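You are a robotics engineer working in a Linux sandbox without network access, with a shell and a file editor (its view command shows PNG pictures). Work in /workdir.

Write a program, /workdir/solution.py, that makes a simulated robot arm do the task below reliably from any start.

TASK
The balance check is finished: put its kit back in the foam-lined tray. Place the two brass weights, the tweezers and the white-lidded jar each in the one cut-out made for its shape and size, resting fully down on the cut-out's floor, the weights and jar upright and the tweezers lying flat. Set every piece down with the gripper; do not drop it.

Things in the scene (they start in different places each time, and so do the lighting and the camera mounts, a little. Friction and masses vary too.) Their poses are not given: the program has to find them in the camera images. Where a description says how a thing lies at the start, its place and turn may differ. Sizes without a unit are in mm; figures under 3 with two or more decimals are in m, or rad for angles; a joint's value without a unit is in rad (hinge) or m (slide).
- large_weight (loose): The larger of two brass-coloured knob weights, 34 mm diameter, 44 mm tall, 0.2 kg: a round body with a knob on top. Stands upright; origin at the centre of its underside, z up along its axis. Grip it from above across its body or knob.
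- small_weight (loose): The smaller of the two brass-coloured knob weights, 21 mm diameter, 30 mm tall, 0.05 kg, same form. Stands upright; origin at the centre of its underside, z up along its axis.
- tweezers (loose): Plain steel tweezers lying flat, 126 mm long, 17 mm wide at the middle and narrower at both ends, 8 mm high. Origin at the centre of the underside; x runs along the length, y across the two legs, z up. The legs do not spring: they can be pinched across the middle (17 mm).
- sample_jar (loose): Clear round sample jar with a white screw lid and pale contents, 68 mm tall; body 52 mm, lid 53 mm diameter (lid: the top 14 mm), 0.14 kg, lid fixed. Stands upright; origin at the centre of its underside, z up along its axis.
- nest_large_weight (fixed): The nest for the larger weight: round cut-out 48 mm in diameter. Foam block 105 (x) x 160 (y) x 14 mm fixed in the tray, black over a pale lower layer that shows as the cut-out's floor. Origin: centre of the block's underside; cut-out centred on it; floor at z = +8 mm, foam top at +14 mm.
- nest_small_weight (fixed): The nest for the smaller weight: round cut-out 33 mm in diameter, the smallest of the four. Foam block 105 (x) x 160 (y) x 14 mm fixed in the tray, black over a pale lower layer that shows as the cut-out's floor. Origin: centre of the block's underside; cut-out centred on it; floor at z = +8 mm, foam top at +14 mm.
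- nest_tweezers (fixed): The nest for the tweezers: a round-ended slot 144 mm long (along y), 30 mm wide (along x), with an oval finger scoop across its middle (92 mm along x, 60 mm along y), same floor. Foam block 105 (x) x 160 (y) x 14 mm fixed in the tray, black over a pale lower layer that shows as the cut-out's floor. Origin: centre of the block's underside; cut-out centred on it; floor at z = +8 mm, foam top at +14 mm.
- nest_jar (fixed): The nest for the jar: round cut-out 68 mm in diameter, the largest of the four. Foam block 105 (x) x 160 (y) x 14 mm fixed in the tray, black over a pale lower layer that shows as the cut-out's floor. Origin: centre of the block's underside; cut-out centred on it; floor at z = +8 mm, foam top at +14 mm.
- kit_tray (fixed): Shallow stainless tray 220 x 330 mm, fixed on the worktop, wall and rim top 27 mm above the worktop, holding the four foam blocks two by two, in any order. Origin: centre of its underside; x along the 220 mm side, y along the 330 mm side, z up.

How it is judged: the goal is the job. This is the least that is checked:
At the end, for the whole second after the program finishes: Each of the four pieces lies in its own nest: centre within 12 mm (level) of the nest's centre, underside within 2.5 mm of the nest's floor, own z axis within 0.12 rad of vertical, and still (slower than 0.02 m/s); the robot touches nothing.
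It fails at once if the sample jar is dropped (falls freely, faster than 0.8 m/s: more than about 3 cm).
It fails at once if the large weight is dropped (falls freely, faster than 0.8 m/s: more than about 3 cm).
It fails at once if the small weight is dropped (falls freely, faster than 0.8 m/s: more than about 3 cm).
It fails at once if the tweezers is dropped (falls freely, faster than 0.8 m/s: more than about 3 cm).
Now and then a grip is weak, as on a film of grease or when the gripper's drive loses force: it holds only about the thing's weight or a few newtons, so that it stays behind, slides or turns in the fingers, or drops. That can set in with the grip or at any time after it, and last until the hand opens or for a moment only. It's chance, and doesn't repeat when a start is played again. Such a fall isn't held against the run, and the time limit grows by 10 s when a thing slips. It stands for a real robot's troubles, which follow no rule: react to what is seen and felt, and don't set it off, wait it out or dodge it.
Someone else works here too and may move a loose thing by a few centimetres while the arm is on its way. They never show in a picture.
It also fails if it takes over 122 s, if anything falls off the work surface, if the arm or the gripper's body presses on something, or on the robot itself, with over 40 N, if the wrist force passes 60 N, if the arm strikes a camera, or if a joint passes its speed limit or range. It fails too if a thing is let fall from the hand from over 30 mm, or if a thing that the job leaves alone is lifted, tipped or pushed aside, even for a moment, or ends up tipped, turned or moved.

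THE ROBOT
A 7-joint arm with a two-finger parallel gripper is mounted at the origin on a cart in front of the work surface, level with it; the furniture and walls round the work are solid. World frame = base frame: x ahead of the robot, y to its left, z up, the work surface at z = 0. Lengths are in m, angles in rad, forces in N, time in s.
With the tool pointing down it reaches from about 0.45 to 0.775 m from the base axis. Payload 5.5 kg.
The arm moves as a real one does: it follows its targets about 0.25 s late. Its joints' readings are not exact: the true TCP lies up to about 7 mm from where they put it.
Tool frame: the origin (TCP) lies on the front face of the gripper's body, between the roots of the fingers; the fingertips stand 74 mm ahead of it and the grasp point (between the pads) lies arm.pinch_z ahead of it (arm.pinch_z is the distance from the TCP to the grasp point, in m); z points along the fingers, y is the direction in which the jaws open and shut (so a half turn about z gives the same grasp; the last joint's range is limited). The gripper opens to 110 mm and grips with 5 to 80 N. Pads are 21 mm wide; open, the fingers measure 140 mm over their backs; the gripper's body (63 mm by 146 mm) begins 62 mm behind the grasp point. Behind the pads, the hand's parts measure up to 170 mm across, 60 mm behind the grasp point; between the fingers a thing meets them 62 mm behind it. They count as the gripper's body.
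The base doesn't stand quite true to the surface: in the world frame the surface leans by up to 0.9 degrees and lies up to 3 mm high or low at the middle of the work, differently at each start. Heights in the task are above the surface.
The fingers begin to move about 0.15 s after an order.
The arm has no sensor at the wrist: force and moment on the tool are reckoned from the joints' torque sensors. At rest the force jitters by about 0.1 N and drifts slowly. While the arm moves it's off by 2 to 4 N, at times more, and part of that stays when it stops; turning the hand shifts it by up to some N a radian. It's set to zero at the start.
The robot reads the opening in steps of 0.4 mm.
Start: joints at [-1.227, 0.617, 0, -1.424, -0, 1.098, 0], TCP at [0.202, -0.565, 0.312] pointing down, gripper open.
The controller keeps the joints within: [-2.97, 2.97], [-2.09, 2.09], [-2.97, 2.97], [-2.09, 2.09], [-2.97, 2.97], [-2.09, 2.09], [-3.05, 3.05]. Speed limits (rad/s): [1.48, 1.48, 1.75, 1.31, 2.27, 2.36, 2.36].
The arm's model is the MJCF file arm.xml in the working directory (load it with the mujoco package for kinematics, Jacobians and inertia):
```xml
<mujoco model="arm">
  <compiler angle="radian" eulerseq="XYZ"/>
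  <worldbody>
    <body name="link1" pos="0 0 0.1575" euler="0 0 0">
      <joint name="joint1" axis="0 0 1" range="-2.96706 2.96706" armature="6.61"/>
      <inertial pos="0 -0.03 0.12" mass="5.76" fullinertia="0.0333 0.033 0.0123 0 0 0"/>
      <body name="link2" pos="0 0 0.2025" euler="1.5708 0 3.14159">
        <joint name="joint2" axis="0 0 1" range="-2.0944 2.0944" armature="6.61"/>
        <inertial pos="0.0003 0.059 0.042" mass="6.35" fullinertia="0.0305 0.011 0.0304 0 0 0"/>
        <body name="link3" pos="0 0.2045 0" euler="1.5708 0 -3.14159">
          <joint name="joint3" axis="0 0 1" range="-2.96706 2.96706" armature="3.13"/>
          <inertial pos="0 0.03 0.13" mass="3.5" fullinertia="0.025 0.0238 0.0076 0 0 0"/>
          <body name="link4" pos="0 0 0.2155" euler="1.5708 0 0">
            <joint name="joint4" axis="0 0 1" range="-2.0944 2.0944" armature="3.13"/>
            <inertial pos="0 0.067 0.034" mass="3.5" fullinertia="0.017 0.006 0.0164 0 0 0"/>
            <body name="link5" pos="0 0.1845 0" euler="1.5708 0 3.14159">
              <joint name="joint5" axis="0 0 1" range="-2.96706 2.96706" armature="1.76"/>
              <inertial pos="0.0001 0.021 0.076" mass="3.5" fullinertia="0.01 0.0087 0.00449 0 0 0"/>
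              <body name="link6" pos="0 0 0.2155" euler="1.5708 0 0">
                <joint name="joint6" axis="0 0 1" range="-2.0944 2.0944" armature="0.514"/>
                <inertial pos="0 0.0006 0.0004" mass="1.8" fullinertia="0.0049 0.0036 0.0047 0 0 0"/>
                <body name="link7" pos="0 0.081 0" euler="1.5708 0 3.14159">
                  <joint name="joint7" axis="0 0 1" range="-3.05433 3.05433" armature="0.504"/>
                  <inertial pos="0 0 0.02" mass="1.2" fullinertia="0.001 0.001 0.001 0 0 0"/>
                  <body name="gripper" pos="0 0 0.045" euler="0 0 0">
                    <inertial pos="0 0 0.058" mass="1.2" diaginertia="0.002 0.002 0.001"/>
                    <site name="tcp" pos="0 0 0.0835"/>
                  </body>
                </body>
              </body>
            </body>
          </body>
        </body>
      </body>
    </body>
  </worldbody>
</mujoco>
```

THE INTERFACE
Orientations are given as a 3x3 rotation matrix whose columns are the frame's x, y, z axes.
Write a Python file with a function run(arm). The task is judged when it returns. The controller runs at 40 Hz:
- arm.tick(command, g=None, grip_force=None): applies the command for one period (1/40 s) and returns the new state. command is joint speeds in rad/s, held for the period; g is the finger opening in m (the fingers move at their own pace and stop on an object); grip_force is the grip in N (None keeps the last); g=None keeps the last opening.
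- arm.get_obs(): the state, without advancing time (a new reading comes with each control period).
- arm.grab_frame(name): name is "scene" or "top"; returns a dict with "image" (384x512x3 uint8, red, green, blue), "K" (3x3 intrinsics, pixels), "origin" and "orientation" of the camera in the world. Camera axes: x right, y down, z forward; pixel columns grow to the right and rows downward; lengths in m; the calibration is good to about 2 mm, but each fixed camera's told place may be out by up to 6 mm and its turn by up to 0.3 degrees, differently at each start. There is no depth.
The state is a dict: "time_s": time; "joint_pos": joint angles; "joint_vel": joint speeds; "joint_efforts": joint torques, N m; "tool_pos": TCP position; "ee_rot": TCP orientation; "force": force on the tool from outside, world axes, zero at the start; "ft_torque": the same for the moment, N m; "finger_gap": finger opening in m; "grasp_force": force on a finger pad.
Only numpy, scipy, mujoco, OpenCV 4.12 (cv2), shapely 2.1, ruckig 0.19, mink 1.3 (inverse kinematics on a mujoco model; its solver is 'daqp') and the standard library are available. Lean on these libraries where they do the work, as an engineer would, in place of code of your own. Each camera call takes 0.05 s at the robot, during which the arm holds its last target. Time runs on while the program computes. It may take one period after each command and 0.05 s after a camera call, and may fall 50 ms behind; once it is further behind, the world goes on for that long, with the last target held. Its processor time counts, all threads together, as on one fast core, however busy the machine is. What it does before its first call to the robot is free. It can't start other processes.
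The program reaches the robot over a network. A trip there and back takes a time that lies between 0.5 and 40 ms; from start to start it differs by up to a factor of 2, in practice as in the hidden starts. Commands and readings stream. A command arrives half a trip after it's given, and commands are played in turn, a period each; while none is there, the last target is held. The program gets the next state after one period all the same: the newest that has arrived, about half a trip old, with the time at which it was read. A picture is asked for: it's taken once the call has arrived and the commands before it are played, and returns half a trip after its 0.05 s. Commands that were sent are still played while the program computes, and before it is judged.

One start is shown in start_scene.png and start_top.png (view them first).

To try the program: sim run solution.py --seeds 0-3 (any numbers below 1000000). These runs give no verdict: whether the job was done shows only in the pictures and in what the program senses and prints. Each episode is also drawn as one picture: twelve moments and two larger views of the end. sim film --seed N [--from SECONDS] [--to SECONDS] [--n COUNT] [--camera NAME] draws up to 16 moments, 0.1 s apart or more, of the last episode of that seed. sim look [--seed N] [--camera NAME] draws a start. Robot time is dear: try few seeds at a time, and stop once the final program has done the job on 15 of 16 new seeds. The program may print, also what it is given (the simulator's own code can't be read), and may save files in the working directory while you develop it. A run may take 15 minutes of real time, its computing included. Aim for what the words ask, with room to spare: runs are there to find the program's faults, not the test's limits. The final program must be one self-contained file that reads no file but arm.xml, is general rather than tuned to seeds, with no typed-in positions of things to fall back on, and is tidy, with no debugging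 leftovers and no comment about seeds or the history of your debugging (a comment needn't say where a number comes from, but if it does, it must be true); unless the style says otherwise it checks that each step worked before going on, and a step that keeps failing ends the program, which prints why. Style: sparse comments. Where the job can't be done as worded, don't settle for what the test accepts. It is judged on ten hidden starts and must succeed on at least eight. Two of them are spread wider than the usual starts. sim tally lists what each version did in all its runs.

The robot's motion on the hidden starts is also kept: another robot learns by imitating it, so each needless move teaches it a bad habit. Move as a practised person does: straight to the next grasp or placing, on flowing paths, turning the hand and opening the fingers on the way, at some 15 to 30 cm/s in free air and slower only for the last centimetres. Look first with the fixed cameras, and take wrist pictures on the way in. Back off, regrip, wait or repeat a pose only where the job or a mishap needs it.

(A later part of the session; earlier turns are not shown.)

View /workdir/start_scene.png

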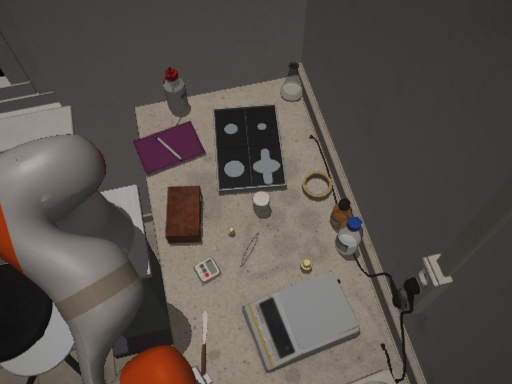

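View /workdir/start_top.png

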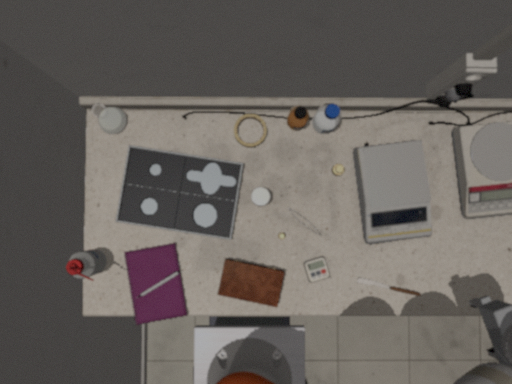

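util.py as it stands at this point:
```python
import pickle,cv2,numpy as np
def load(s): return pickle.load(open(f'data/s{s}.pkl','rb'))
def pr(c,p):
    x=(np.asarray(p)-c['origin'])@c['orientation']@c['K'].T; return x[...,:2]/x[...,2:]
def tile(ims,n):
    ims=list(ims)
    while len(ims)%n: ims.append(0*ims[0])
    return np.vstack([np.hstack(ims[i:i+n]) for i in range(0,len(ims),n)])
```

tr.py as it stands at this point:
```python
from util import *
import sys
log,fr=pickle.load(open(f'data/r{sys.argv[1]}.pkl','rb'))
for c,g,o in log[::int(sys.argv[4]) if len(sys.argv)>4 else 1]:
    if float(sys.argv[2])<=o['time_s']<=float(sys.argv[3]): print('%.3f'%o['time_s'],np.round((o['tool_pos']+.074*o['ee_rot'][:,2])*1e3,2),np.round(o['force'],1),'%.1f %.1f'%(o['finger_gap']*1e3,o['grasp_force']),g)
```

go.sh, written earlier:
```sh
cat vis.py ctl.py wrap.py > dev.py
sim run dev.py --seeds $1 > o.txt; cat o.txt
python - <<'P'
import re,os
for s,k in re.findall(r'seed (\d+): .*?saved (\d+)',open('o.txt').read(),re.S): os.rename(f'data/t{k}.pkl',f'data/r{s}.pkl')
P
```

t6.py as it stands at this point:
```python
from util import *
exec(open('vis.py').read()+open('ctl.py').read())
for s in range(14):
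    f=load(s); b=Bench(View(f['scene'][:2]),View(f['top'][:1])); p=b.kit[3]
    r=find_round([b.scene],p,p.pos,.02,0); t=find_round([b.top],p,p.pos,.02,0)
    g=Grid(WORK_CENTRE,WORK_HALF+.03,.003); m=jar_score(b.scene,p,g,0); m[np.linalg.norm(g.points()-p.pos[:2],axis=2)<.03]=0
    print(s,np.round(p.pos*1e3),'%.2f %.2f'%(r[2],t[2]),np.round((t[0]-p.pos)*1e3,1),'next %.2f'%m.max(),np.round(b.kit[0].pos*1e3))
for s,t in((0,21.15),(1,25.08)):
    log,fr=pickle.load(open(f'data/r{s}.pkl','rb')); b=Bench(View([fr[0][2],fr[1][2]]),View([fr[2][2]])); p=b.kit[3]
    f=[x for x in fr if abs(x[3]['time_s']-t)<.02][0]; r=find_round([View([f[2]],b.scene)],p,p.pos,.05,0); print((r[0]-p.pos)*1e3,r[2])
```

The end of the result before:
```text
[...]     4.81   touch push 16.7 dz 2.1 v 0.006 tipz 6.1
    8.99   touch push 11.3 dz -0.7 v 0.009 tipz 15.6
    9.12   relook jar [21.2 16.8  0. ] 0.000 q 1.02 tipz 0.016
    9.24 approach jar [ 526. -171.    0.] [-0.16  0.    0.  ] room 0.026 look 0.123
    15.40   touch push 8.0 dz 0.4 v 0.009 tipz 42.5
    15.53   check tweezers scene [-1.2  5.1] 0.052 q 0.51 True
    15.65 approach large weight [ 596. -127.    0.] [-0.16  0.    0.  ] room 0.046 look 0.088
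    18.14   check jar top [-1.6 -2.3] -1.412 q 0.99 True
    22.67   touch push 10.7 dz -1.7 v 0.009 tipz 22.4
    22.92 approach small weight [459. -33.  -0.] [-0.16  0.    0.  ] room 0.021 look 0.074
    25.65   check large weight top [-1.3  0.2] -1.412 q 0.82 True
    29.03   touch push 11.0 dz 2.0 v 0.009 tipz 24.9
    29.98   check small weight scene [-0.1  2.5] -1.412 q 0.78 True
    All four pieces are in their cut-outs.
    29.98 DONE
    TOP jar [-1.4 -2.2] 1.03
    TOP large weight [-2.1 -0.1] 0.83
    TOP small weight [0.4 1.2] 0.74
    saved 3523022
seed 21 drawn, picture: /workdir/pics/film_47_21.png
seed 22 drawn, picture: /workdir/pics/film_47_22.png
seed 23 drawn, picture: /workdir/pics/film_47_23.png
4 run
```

```bash
cd /workdir; python - <<'E'
from util import *
exec(open('vis.py').read()+open('ctl.py').read())
ims=[]
for s in(20,21,22,23):
    log,fr=pickle.load(open(f'data/r{s}.pkl','rb'))
    for f in (fr[0][2],fr[2][2]):
        u=(pr(f,[.52,-.2,0])-[80,80]).astype(int); im=f['image'][u[1]:u[1]+160,u[0]:u[0]+160,::-1]
        ims.append(cv2.resize((im*(170/np.median(im))).clip(0,255).astype(np.uint8),None,fx=3,fy=3,interpolation=cv2.INTER_CUBIC))
cv2.imwrite('z.png',tile(ims,4))
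E
python tr.py 21 28.4 29; sim look --seed 21 --camera scene
```

View /workdir/z.png

View /workdir/pics/film_47_21.png

```text
28.408 [ 601.61 -262.26   71.48] [0.  0.2 0.9] 31.5 0.0 0.0314
28.433 [ 601.61 -262.25   67.52] [ 0.5 -1.3  0.8] 31.5 0.0 0.0314
28.458 [ 601.62 -262.25   63.56] [-0.2 -1.5  1. ] 31.5 0.0 0.0314
28.483 [ 601.62 -262.25   59.59] [ 1.7 -0.4  0.2] 31.5 0.0 0.0314
28.508 [ 601.63 -262.25   55.61] [ 1.1 -0.5  0.9] 31.5 0.0 0.0314
28.533 [ 601.63 -262.25   51.64] [-1.3 -2.   1.4] 31.5 0.0 0.0314
28.558 [ 601.64 -262.24   47.66] [ 1.4 -0.1  0.6] 31.5 0.0 0.0314
28.583 [ 601.64 -262.24   43.68] [ 1.1 -1.7  0.8] 31.5 0.0 0.0314
28.608 [ 601.63 -262.24   39.74] [ 2.7 -2.   1.4] 31.5 0.0 0.0314
28.633 [ 601.61 -262.23   35.88] [ 0.5 -0.5  1.2] 31.5 0.0 0.0314
28.658 [ 601.59 -262.21   32.16] [ 1.  -2.4  0.2] 31.5 0.0 0.0314
28.683 [ 601.54 -262.19   28.66] [ 0.9 -1.4  0.5] 31.5 0.0 0.0314
28.708 [ 601.53 -262.18   25.53] [ 1.  -1.4  0.4] 31.5 0.0 0.0314
28.733 [ 601.46 -262.15   22.64] [ 0.7 -1.  -1.6] 31.5 0.0 0.0314
picture: /workdir/pics/look_2.png
```

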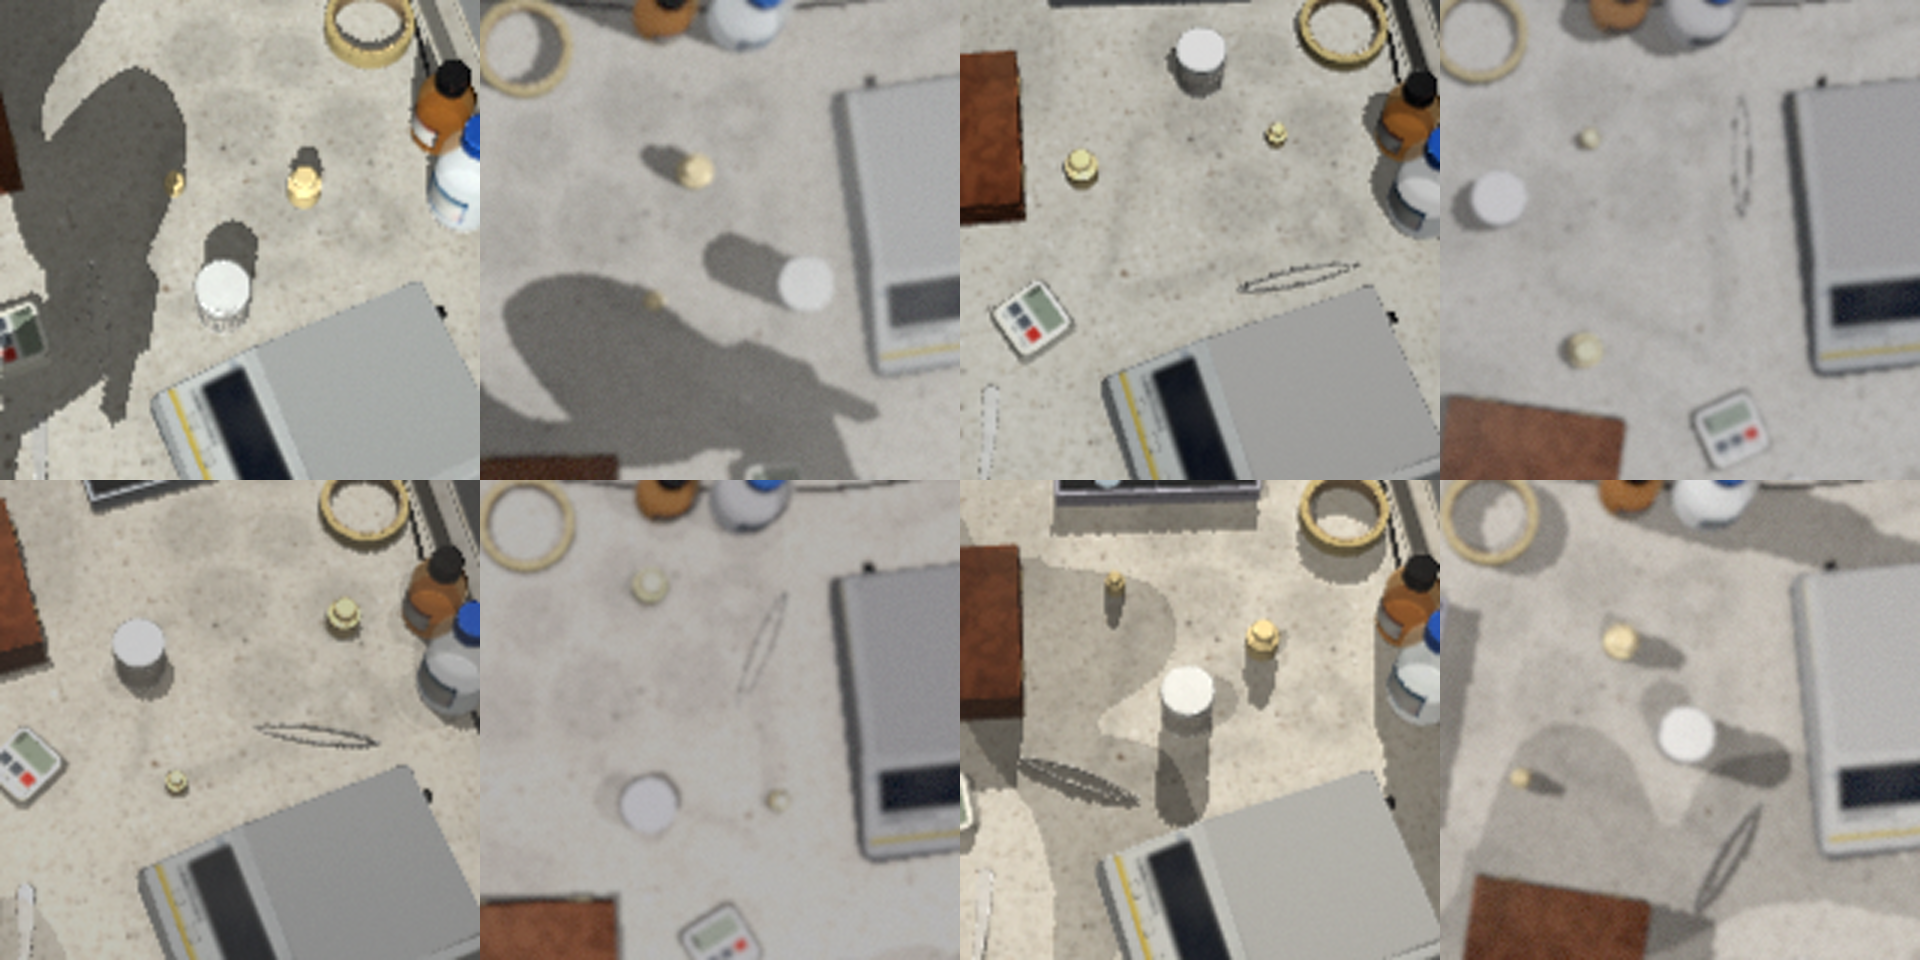

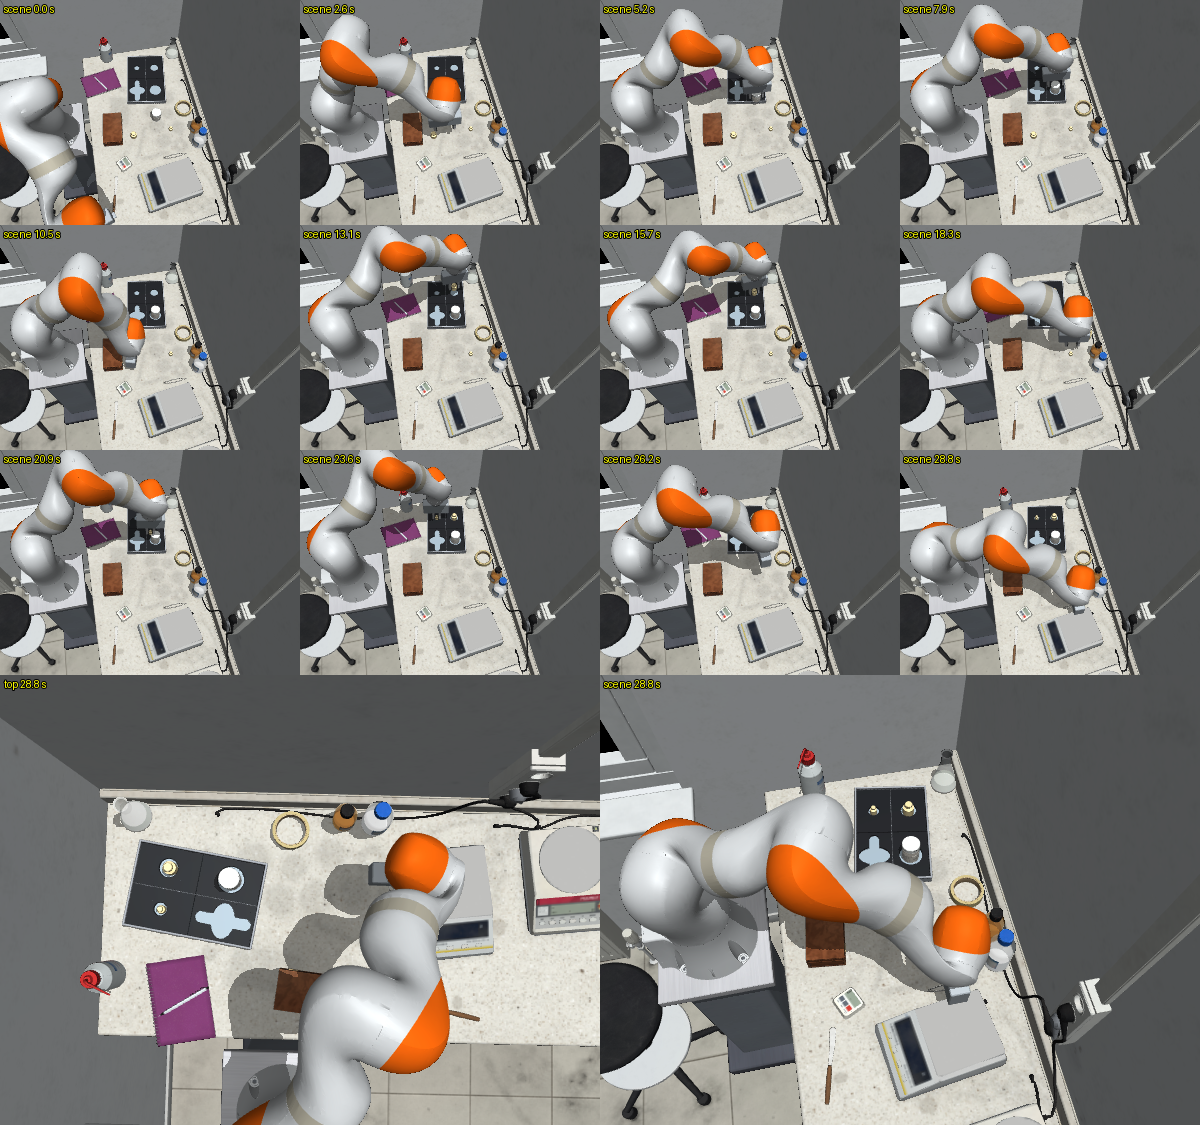

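```bash
cd /workdir; cat vis.py
```

```bash
cd /workdir; cat ctl.py
```

```bash
cd /workdir; cat go.sh wrap.py util.py t4.py t9.py; ls data; sim tally
```

```text
"""Puts the balance kit (two weights, tweezers, jar) back in its foam-lined tray.

Things are located in a map: the scene camera's told frame with the worktop at z = 0.
Sightings of the hand and touches of the surface tie that map to the arm's own readings.
"""
import itertools
from dataclasses import dataclass
from functools import partial

import cv2
import mink
import mujoco
import numpy as np
from ruckig import InputParameter, OutputParameter, Ruckig, Synchronization
from scipy.optimize import minimize
from scipy.spatial.transform import Rotation

cv2.setNumThreads(1)

DT = 0.025
UP = np.array([0.0, 0.0, 1.0])

JOINT_SPEEDS = np.array([1.48, 1.48, 1.75, 1.31, 2.27, 2.36, 2.36])
SHOULDER_HEIGHT, WRIST_TO_TIP = 0.36, 0.2835
NEAREST_WRIST, REACH = 0.417, 0.755
FINGER_LENGTH, FINGER_THICKNESS, PAD_WIDTH = 0.074, 0.015, 0.021
BODY_HALF, BODY_HEIGHT = np.array([0.025, 0.073]), 0.072    # the hand's body as the camera sees it
LEAD = 0.13                                                 # s; offsets part of the arm's lag
EXPOSURE_LAG = 0.048                                        # s from a picture to the reading after it

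TRAVEL_SPEED, RISE_SPEED, SINK_SPEED, TURN_SPEED = 0.28, 0.2, 0.16, 1.4
CREEP, FEEL = 0.009, 0.006                                  # speeds into contact: with a piece, with bare fingertips
TOUCH, GRIP = 4.5, 15.0                                     # N
PASSING_MARGIN, JAW_ROOM = 0.018, 0.012
MIN_QUALITY, MAX_TRIES = 0.35, 5

FLOOR, FOAM, RIM = 0.0115, 0.0175, 0.027                    # heights above the worktop
TRAY_HALF, NEST_PITCH = np.array([0.110, 0.165]), np.array([0.1067, 0.1617])
TWEEZER_LENGTH = 0.126
WORK_CENTRE, WORK_HALF, TALLEST = np.array([0.52, 0.03]), np.array([0.25, 0.45]), 0.16   # the space searched


class Mishap(Exception):
    """A step went wrong and may be tried again."""


class Lost(Mishap):
    """A piece has to be searched for before another try."""


class GiveUp(Exception):
    """The job cannot be finished."""


@dataclass(eq=False)
class Piece:
    name: str
    width: float
    height: float
    nest_radius: float
    grip_height: float
    drums: tuple = ()       # round pieces: (radius, bottom, top) of the parts seen by their colour
    pos: np.ndarray = None
    angle: float = 0.0
    nest: np.ndarray = None
    fallen: bool = False
    stowed: bool = False
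    doubtful: bool = False  # it touched down at an unexpected height
    confirmed: bool = False
    tries: int = 0


def make_kit():
    """The pieces, most forgiving fit first: each one set down improves the calibration for the next."""
    return [
        Piece("tweezers", 0.017, 0.008, 0.015, 0.002),
        Piece("jar", 0.052, 0.068, 0.034, 0.028, ((0.0265, 0.054, 0.068),)),
        Piece("large weight", 0.034, 0.044, 0.024, 0.011, ((0.017, 0, 0.028), (0.011, 0.028, 0.043))),
        Piece("small weight", 0.021, 0.030, 0.0165, 0.010, ((0.0105, 0, 0.019), (0.007, 0.019, 0.029))),
    ]


def turn(angle):
    c, s = np.cos(angle), np.sin(angle)
    return np.array([[c, -s], [s, c]])


def half_turn_wrap(angle):
    return (angle + np.pi / 2) % np.pi - np.pi / 2


def ramp(x, zero, one):
    return np.clip((x - zero) / (one - zero), 0, 1)


def disc(radius):
    return cv2.getStructuringElement(cv2.MORPH_ELLIPSE, (2 * radius + 1, 2 * radius + 1))


def sample(image, uv):
    uv = np.asarray(uv, np.float32)
    return cv2.remap(image, uv[..., 0], uv[..., 1], cv2.INTER_LINEAR, borderMode=cv2.BORDER_REPLICATE)


def correlate(image, kernel):
    return cv2.filter2D(image, -1, kernel.astype(np.float32), borderType=cv2.BORDER_CONSTANT)


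def box_corners(low, high):
    return np.array(list(itertools.product(*zip(low, high))))


# ---------------------------------------------------------------- pictures

class Grid:
    """A level raster: rows run along x, columns along y."""

    def __init__(self, centre, half, step):
        cells = np.round(np.broadcast_to(half, 2) / step).astype(int)
        self.centre, self.step = np.asarray(centre[:2], float), step
        self.origin, self.shape = self.centre - cells * step, tuple(2 * cells + 1)

    def points(self):
        return self.origin + self.step * np.moveaxis(np.indices(self.shape), 0, -1)

    def peak(self, score):
        i, j = np.unravel_index(np.argmax(score[1:-1, 1:-1]), np.subtract(self.shape, 2))
        cell = np.array([i + 1.0, j + 1.0])
        for k, (a, b, c) in enumerate((score[i:i + 3, j + 1], score[i + 1, j:j + 3])):
            cell[k] += np.clip(0.5 * (c - a) / max(2 * b - a - c, 1e-6), -0.5, 0.5)
        return self.origin + self.step * cell, float(score[i + 1, j + 1])


class View:
    """A picture in log colours, relative to the bare worktop; shadows leave the two hues unchanged."""

    def __init__(self, frames, like=None):
        self.rgb = sum(f["image"].astype(np.float32) for f in frames) / len(frames)
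        self.K, self.R = frames[0]["K"], frames[0]["orientation"]
        self.origin = like.origin if like else np.array(frames[0]["origin"])
        r, g, b = cv2.split(cv2.log(self.rgb + 3))
        channels = (r + g + b) / 3, (r + g) / 2 - b, r - g
        self.worktop = like.worktop if like else self.worktop_colour(channels)
        self.light, self.yellow, self.red = (c - w for c, w in zip(channels, self.worktop))

    def worktop_colour(self, channels):
        plans = [self.plan(c, Grid(WORK_CENTRE, 0.8 * WORK_HALF, 0.005), 0) for c in channels]
        bright = plans[0] > np.percentile(plans[0], 45)
        return [float(np.median(p[bright])) for p in plans]

    def project(self, points):
        h = (points - self.origin) @ self.R @ self.K.T
        return h[..., :2] / h[..., 2:]

    def slide(self, points, z):
        """Moves points along their lines of sight to height z."""
        rays = points - self.origin
        return self.origin + rays * (z - self.origin[2]) / rays[..., 2:]

    def unproject(self, uv, z):
        return self.slide(self.origin + self.R @ np.linalg.solve(self.K, [*uv, 1.0]), z)

    def plan(self, image, grid, z):
        """The image resampled on a level grid at height z."""
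        axes = np.c_[[0, grid.step, 0], [grid.step, 0, 0], np.r_[grid.origin, z] - self.origin]
        return cv2.warpPerspective(image, self.K @ self.R.T @ axes, grid.shape[::-1],
                                   flags=cv2.INTER_LINEAR | cv2.WARP_INVERSE_MAP)

    def cover(self, solids):
        """Mask of the pixels that convex solids cover."""
        mask = np.zeros(self.light.shape, np.uint8)
        for points in solids:
            cv2.fillConvexPoly(mask, cv2.convexHull(np.round(self.project(points)).astype(np.int32)), 1)
        return mask

    def share_seen(self, points, solids):
        return 1 - float(sample(self.cover(solids), self.project(points)[None]).mean())

    def clutter(self):
        """Mask of all that is not bare worktop."""
        light, yellow, red = (cv2.GaussianBlur(c, (0, 0), 1.3) for c in (self.light, self.yellow, self.red))
        grid = Grid(WORK_CENTRE, 0.8 * WORK_HALF, 0.005)
        hues = self.plan(yellow, grid, 0)[self.plan(light, grid, 0) > -0.15]
        limit = max(0.022, 5 * np.median(np.abs(hues)))
        grey = (yellow < -limit) | ((yellow < -0.02) & (light < -0.1)) | (light < -1.1)
        odd = cv2.morphologyEx(grey.astype(np.uint8), cv2.MORPH_OPEN, disc(2))
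        odd |= (yellow > 0.09) | (np.abs(red) > 0.09)
        return cv2.morphologyEx(odd, cv2.MORPH_CLOSE, disc(2)).astype(np.float32)


def circle(radius, z, n=24):
    a = np.linspace(0, 2 * np.pi, n, endpoint=False)
    return np.c_[radius * np.cos(a), radius * np.sin(a), np.full(n, z)]


def tweezer_legs(spread=0.0, n=32):
    x = np.linspace(-0.061, 0.061, n)
    y = 0.0015 + 0.0062 * (1 - np.abs(x / 0.061) ** 1.8) + spread
    return np.r_[np.c_[x, y], np.c_[x, -y]]


def outline(piece, pos=None):
    """Points on the part of a piece by which it is recognised."""
    if piece.drums:
        points = np.vstack([circle(r, z, 12) for r, *ends in piece.drums for z in ends])
    else:
        points = np.insert(tweezer_legs(n=12) @ turn(piece.angle).T, 2, piece.height / 2, axis=1)
    return points + (piece.pos if pos is None else pos)


def silhouette(view, solids, pos, z, step):
    """Kernels for the inside of convex solids at pos and for a band round them, in a plan at height z."""
    half, fine = int(0.05 / step), 4
    canvas = np.zeros(((2 * half + 1) * fine,) * 2, np.uint8)
    for solid in solids:
        points = view.slide(solid + pos, z)[:, :2] - pos[:2]
        pixels = (points[:, ::-1] / step + half + 0.5) * fine - 0.5
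        cv2.fillConvexPoly(canvas, cv2.convexHull(np.round(pixels).astype(np.int32)), 255)
    away = cv2.distanceTransform(255 - canvas, cv2.DIST_L2, 3) * step / fine
    masks = (away == 0), (away > 0) & (away < 0.008)
    masks = [cv2.resize(m.astype(np.float32), (2 * half + 1,) * 2, interpolation=cv2.INTER_AREA) for m in masks]
    return [m / m.sum() for m in masks]


def weight_score(view, piece, grid, base, lying_towards=None):
    """A brass patch of the weight's shape with no brass round it."""
    z = base + piece.height / 2
    solids = [np.vstack([circle(radius, h) for h in ends]) for radius, *ends in piece.drums]
    if lying_towards is not None:
        tipped = Rotation.from_euler("ZY", [lying_towards, np.pi / 2])
        solids = [tipped.apply(solid - piece.height / 2 * UP) + piece.width / 2 * UP for solid in solids]
    inside, band = silhouette(view, solids, np.r_[grid.centre, base], z, grid.step)
    warm = ramp(view.yellow, 0.03, 0.15) * ramp(view.light, -1.6, -1.3)
    brass = cv2.morphologyEx(warm * ramp(view.red, 0.25, 0.15), cv2.MORPH_CLOSE, disc(1))
    return correlate(view.plan(brass, grid, z), inside) - 1.5 * correlate(view.plan(warm, grid, z), band)


def toppled(views, piece):
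    """Whether a weight looks clearly more like lying than standing."""
    grid = Grid(piece.pos, 0.05, 0.002)

    def fit(heading):
        return np.mean([weight_score(view, piece, grid, piece.pos[2], heading).max() for view in views])

    return max(map(fit, np.arange(12) * np.pi / 6)) > fit(None) + 0.06


def jar_score(view, piece, grid, base):
    """Round edges of the lid's size about a patch a little bluer than the worktop."""
    z, radius = base + piece.height, piece.drums[0][0]
    light, yellow, red = (view.plan(c, grid, z) for c in (view.light, view.yellow, view.red))
    offsets = Grid((0, 0), radius + 0.016, grid.step).points()
    lid_side = view.slide(np.r_[grid.centre, base + piece.drums[0][1]], z)[:2] - grid.centre
    edges = 0
    # Brightness outlines the lid's top, hue its top and side together.
    for channel, sweep in ((light, 0 * lid_side), (2.5 * yellow * ramp(light, -1.4, -1.0), lid_side)):
        gx, gy = np.gradient(cv2.GaussianBlur(channel, (0, 0), 0.0015 / grid.step), grid.step / 0.003)
        energy = gx * gx + gy * gy + 0.025 ** 2
        radial = offsets - np.clip(offsets @ sweep / (sweep @ sweep + 1e-12), 0, 1)[..., None] * sweep
        rim = np.exp(-0.5 * ((np.linalg.norm(radial, axis=2) - radius) / 0.0015) ** 2)
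        rim = rim / rim.sum() * np.exp(2j * np.arctan2(radial[..., 1], radial[..., 0]))
        edges += 0.65 * (correlate((gx * gx - gy * gy) / energy, rim.real) + correlate(2 * gx * gy / energy, rim.imag))
    core = np.linalg.norm(offsets, axis=2) < radius - 0.005
    white = (ramp(yellow, 0, -0.025) * ramp(yellow, -0.27, -0.21) * ramp(light, -1.2, -0.9)
             * ramp(np.abs(red), 0.14, 0.09))
    return edges * correlate(white, core / core.sum())


def find_round(views, piece, centre, half, base, taken=()):
    """Best place for a weight or the jar near centre, away from the places that are taken."""
    is_jar = piece.name == "jar"
    score = jar_score if is_jar else weight_score
    grid = Grid(centre, np.add(half, 0.035), 0.003)
    allowed = (np.abs(grid.points() - grid.centre) <= half).all(2)
    for place in taken:
        allowed &= np.linalg.norm(grid.points() - place[:2], axis=2) > 0.018
    first, *rest = (score(view, piece, grid, base) for view in views)
    maps = [first, *(cv2.dilate(m, disc(3)) for m in rest)]
    rough, agreement = grid.peak((np.min if is_jar else np.sum)(maps, axis=0) * allowed)
    grid = Grid(rough, 0.055, 0.0015)
    near = np.linalg.norm(grid.points() - rough, axis=2) < 0.012
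    for view in views:
        xy, quality = grid.peak(score(view, piece, grid, base) * near)
        if quality > MIN_QUALITY:
            break
    return np.r_[xy, base], 0.0, min(quality, 1.2 * agreement)


def thin_lines(view, tray):
    """Evidence of thin steel. In shadow it shows mostly by hue: bluer than the worktop, yellower than a nest."""
    dark = ramp(cv2.morphologyEx(view.light, cv2.MORPH_BLACKHAT, disc(2)), 0.06, 0.22)
    middle = cv2.medianBlur(view.light, 5)
    bright = ramp(view.light - middle, 0.1, 0.3)
    hue = ramp((cv2.medianBlur(view.yellow, 5) - view.yellow) * (1 - 2 * tray), 0.006, 0.035)
    on_foam = tray * (middle < -1.15)
    return np.maximum(bright, np.maximum(dark, hue) * (1 - on_foam))


def find_tweezers(view, lines, ignore, centre, half, base, has_room, heading=None):
    """Best place and heading for two thin bowed lines near centre; with a heading, only near that pose."""
    z = base + 0.003
    ridge = cv2.GaussianBlur(lines * (1 - ignore), (0, 0), 0.6)
    legs, flanks = tweezer_legs(), np.r_[tweezer_legs(0.009, 40), tweezer_legs(0.017, 20)]
    beyond = np.array([[s * x, 0] for s in (-1, 1) for x in (0.068, 0.072, 0.076)])
    points = np.r_[legs, flanks, beyond]
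    weights = np.r_[np.full(len(legs), 1.0), np.full(len(flanks), -0.55), np.full(len(beyond), -2.1)] / len(legs)

    best = (centre[:2], -np.inf, heading)
    if heading is None:
        grid, reach = Grid(centre, np.add(half, 0.07), 0.003), 27
        plan = view.plan(ridge, grid, z)
        allowed = (np.abs(grid.points() - grid.centre) <= half).all(2) & has_room(grid.points())
        for angle in np.arange(0, np.pi, np.pi / 36):
            kernel = np.zeros((2 * reach + 1,) * 2, np.float32)
            np.add.at(kernel, tuple(np.round(points @ turn(angle).T / grid.step + reach).astype(int).T), weights)
            best = max(best, (*grid.peak(correlate(plan, kernel) * allowed), angle), key=lambda b: b[1])

    def pixels(x):
        return view.project(np.insert(points @ turn(x[2] / 50).T + x[:2] / 1000, 2, z, axis=1))[None]

    start = np.r_[1000 * best[0], 50 * best[2]]
    fit = minimize(lambda x: -float(sample(ridge, pixels(x))[0] @ weights), start, method="Nelder-Mead",
                   bounds=np.c_[start - 4, start + 4],
                   options={"initial_simplex": start + 2 * np.eye(4, 3), "xatol": 0.2, "fatol": 1e-3})
    seen = 1 - sample(ignore, pixels(fit.x)[:, :len(legs)]).mean()
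    return np.r_[fit.x[:2] / 1000, base], half_turn_wrap(fit.x[2] / 50), -fit.fun / max(seen, 0.7)


def find_nests(view, kit):
    """Centres of the four cut-outs, in the kit's order, and the heading of the tray's short side."""
    z = (FLOOR + FOAM) / 2
    grid = Grid(WORK_CENTRE, WORK_HALF + 0.03, 0.003)
    pale = ramp(view.plan(view.light, grid, z), -0.9, -0.3)
    distance = np.hypot(*Grid((0, 0), 0.051, grid.step).points().T)
    points, options = grid.points(), []
    for piece in kit[1:]:
        inside = distance < piece.nest_radius - 0.002
        band = (distance > piece.nest_radius + 0.002) & (distance < piece.nest_radius + 0.014)
        score = correlate(pale, inside / inside.sum() - band / band.sum())
        options.append([])
        for _ in range(4):
            xy, value = grid.peak(score)
            options[-1].append((xy, value))
            score[np.hypot(*(points - xy).T).T < 0.04] = -1
    sides = np.r_[NEST_PITCH, np.hypot(*NEST_PITCH)]

    def opposite_sides(p):
        return np.linalg.norm(np.roll(p, 1, 0) - np.roll(p, 2, 0), axis=1)

    def merit(triple):
        lengths = np.sort(opposite_sides([xy for xy, _ in triple]))
        return sum(value for _, value in triple) - 50 * np.abs(lengths - sides).max()

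    triple = max(itertools.product(*options), key=merit)
    if merit(triple) < 0.8:
        raise GiveUp("the tray's cut-outs were not found")
    centres = []
    for piece, (xy, _) in zip(kit[1:], triple):
        patch = Grid(xy, piece.nest_radius + 0.007, 0.001)
        grey, cells = view.plan(view.rgb[..., 2].copy(), patch, z), patch.points()
        within = np.hypot(*(cells - xy).T).T < piece.nest_radius + 0.007
        dark, bright = np.percentile(grey[within], (15, 85))
        mass = ramp((grey - dark) / (bright - dark), 0.25, 0.75) * within
        centres.append(np.tensordot(mass, cells, 2) / mass.sum())
    long_end, short_end, corner = np.array(centres)[np.argsort(opposite_sides(centres))]
    across, along = short_end - corner, long_end - corner
    heading = half_turn_wrap(np.arctan2(along[1], along[0]) + np.pi / 2)
    return np.array([corner + across + along, *centres]), heading


def find_hand(view, tcp, rot, reach):
    """Pixel shift from the hand's body at the given pose to its outline in the picture, and its error."""
    eye = rot.T @ (view.origin - tcp)
    x, y = BODY_HALF * np.sign(eye[:2])
    h = -BODY_HEIGHT
    corners = np.array([(x, y, 0), (x, -y, 0), (x, -y, h), (-x, -y, h), (-x, y, h), (-x, y, 0)])
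    hull = cv2.convexHull(view.project(tcp + corners @ rot.T).astype(np.float32))[:, 0]
    points, normals = [], []
    for a, b in zip(hull, np.roll(hull, -1, 0)):
        length = np.hypot(*(b - a))
        uv = np.linspace(a, b, int(length) + 1)[1:-1]
        normal = (b - a)[::-1] * [1, -1] / length
        points.append(uv)
        normals.append(np.tile(normal * np.sign(normal @ (a - hull.mean(0))), (len(uv), 1)))
    points, normals = np.vstack(points), np.vstack(normals)

    # The body is the bluest part of the arm, and lighter than the foam.
    faces = np.r_[np.linspace((x, -0.8 * y, h / 4), (x, 0.8 * y, h / 4), 20),
                  np.linspace((-0.6 * x, y, h / 2), (0.6 * x, y, h / 2), 8)]
    faces = faces[:20] if abs(eye[0]) > 1.3 * abs(eye[1]) else faces[20:]
    faces = view.project(tcp + faces @ rot.T)[None] + np.array([[[0, 0]], [[0, -1.5]], [[0, 1.5]]])
    light, yellow = (cv2.GaussianBlur(c, (0, 0), 0.6) for c in (view.light, view.yellow))
    hues, lights = sample(yellow, faces), sample(light, faces)
    body = (hues < np.percentile(hues, 70)) & (lights > -1.6)
    if not body.any():
        return None
    hue, shade = float(np.median(hues[body])), float(np.median(lights[body]))
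    other = np.maximum(ramp(np.abs(yellow - hue), 0.02, 0.1), ramp(light - shade, -0.2, -0.5))
    other = np.maximum(other, 0.5 * ramp(light - shade, 0.2, 0.6))
    shifts = Grid((0, 0), reach, 0.5).points().reshape(-1, 1, 2)
    inner, outer = (sample(other, points + shifts + side * normals) for side in (-1.0, 1.0))
    shift = shifts[np.argmax((outer - inner).sum(1)), 0]

    steps = np.linspace(-2, 2, 9)
    for _ in range(2):
        uv = points[:, None] + shift + steps[:, None] * normals[:, None]
        rgb = sample(view.rgb, uv)
        colours = np.dstack([rgb.mean(2), 4 * (rgb[..., :2].mean(2) - rgb[..., 2])])
        inside, outside = colours[:, :2].mean(1), colours[:, -2:].mean(1)
        step = outside - inside
        contrast = np.linalg.norm(step, axis=1) + 1e-6
        across = np.einsum("nsc,nc->ns", colours - inside[:, None], step) / contrast[:, None] ** 2
        offsets = 0.5 * (0.5 - across[:, 1:-1].clip(0, 1)).sum(1)
        smooth = np.abs(np.diff(across, axis=1)).sum(1) < 1.6
        clean = smooth & (contrast > 16) & (sample(other, uv[:, :2]).mean(1) < 0.6)
        extra = np.zeros(2)
        for _ in range(3):
            trust = clean / (1 + ((offsets - normals @ extra) / 0.5) ** 2)
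            information = normals.T * trust @ normals + 1e-3 * np.eye(2)
            extra = np.linalg.solve(information, normals.T * trust @ offsets)
        shift = shift + extra
    error = 0.8 / np.sqrt(np.linalg.eigvalsh(information)[0])
    return (shift, error) if error < 0.6 else None
```

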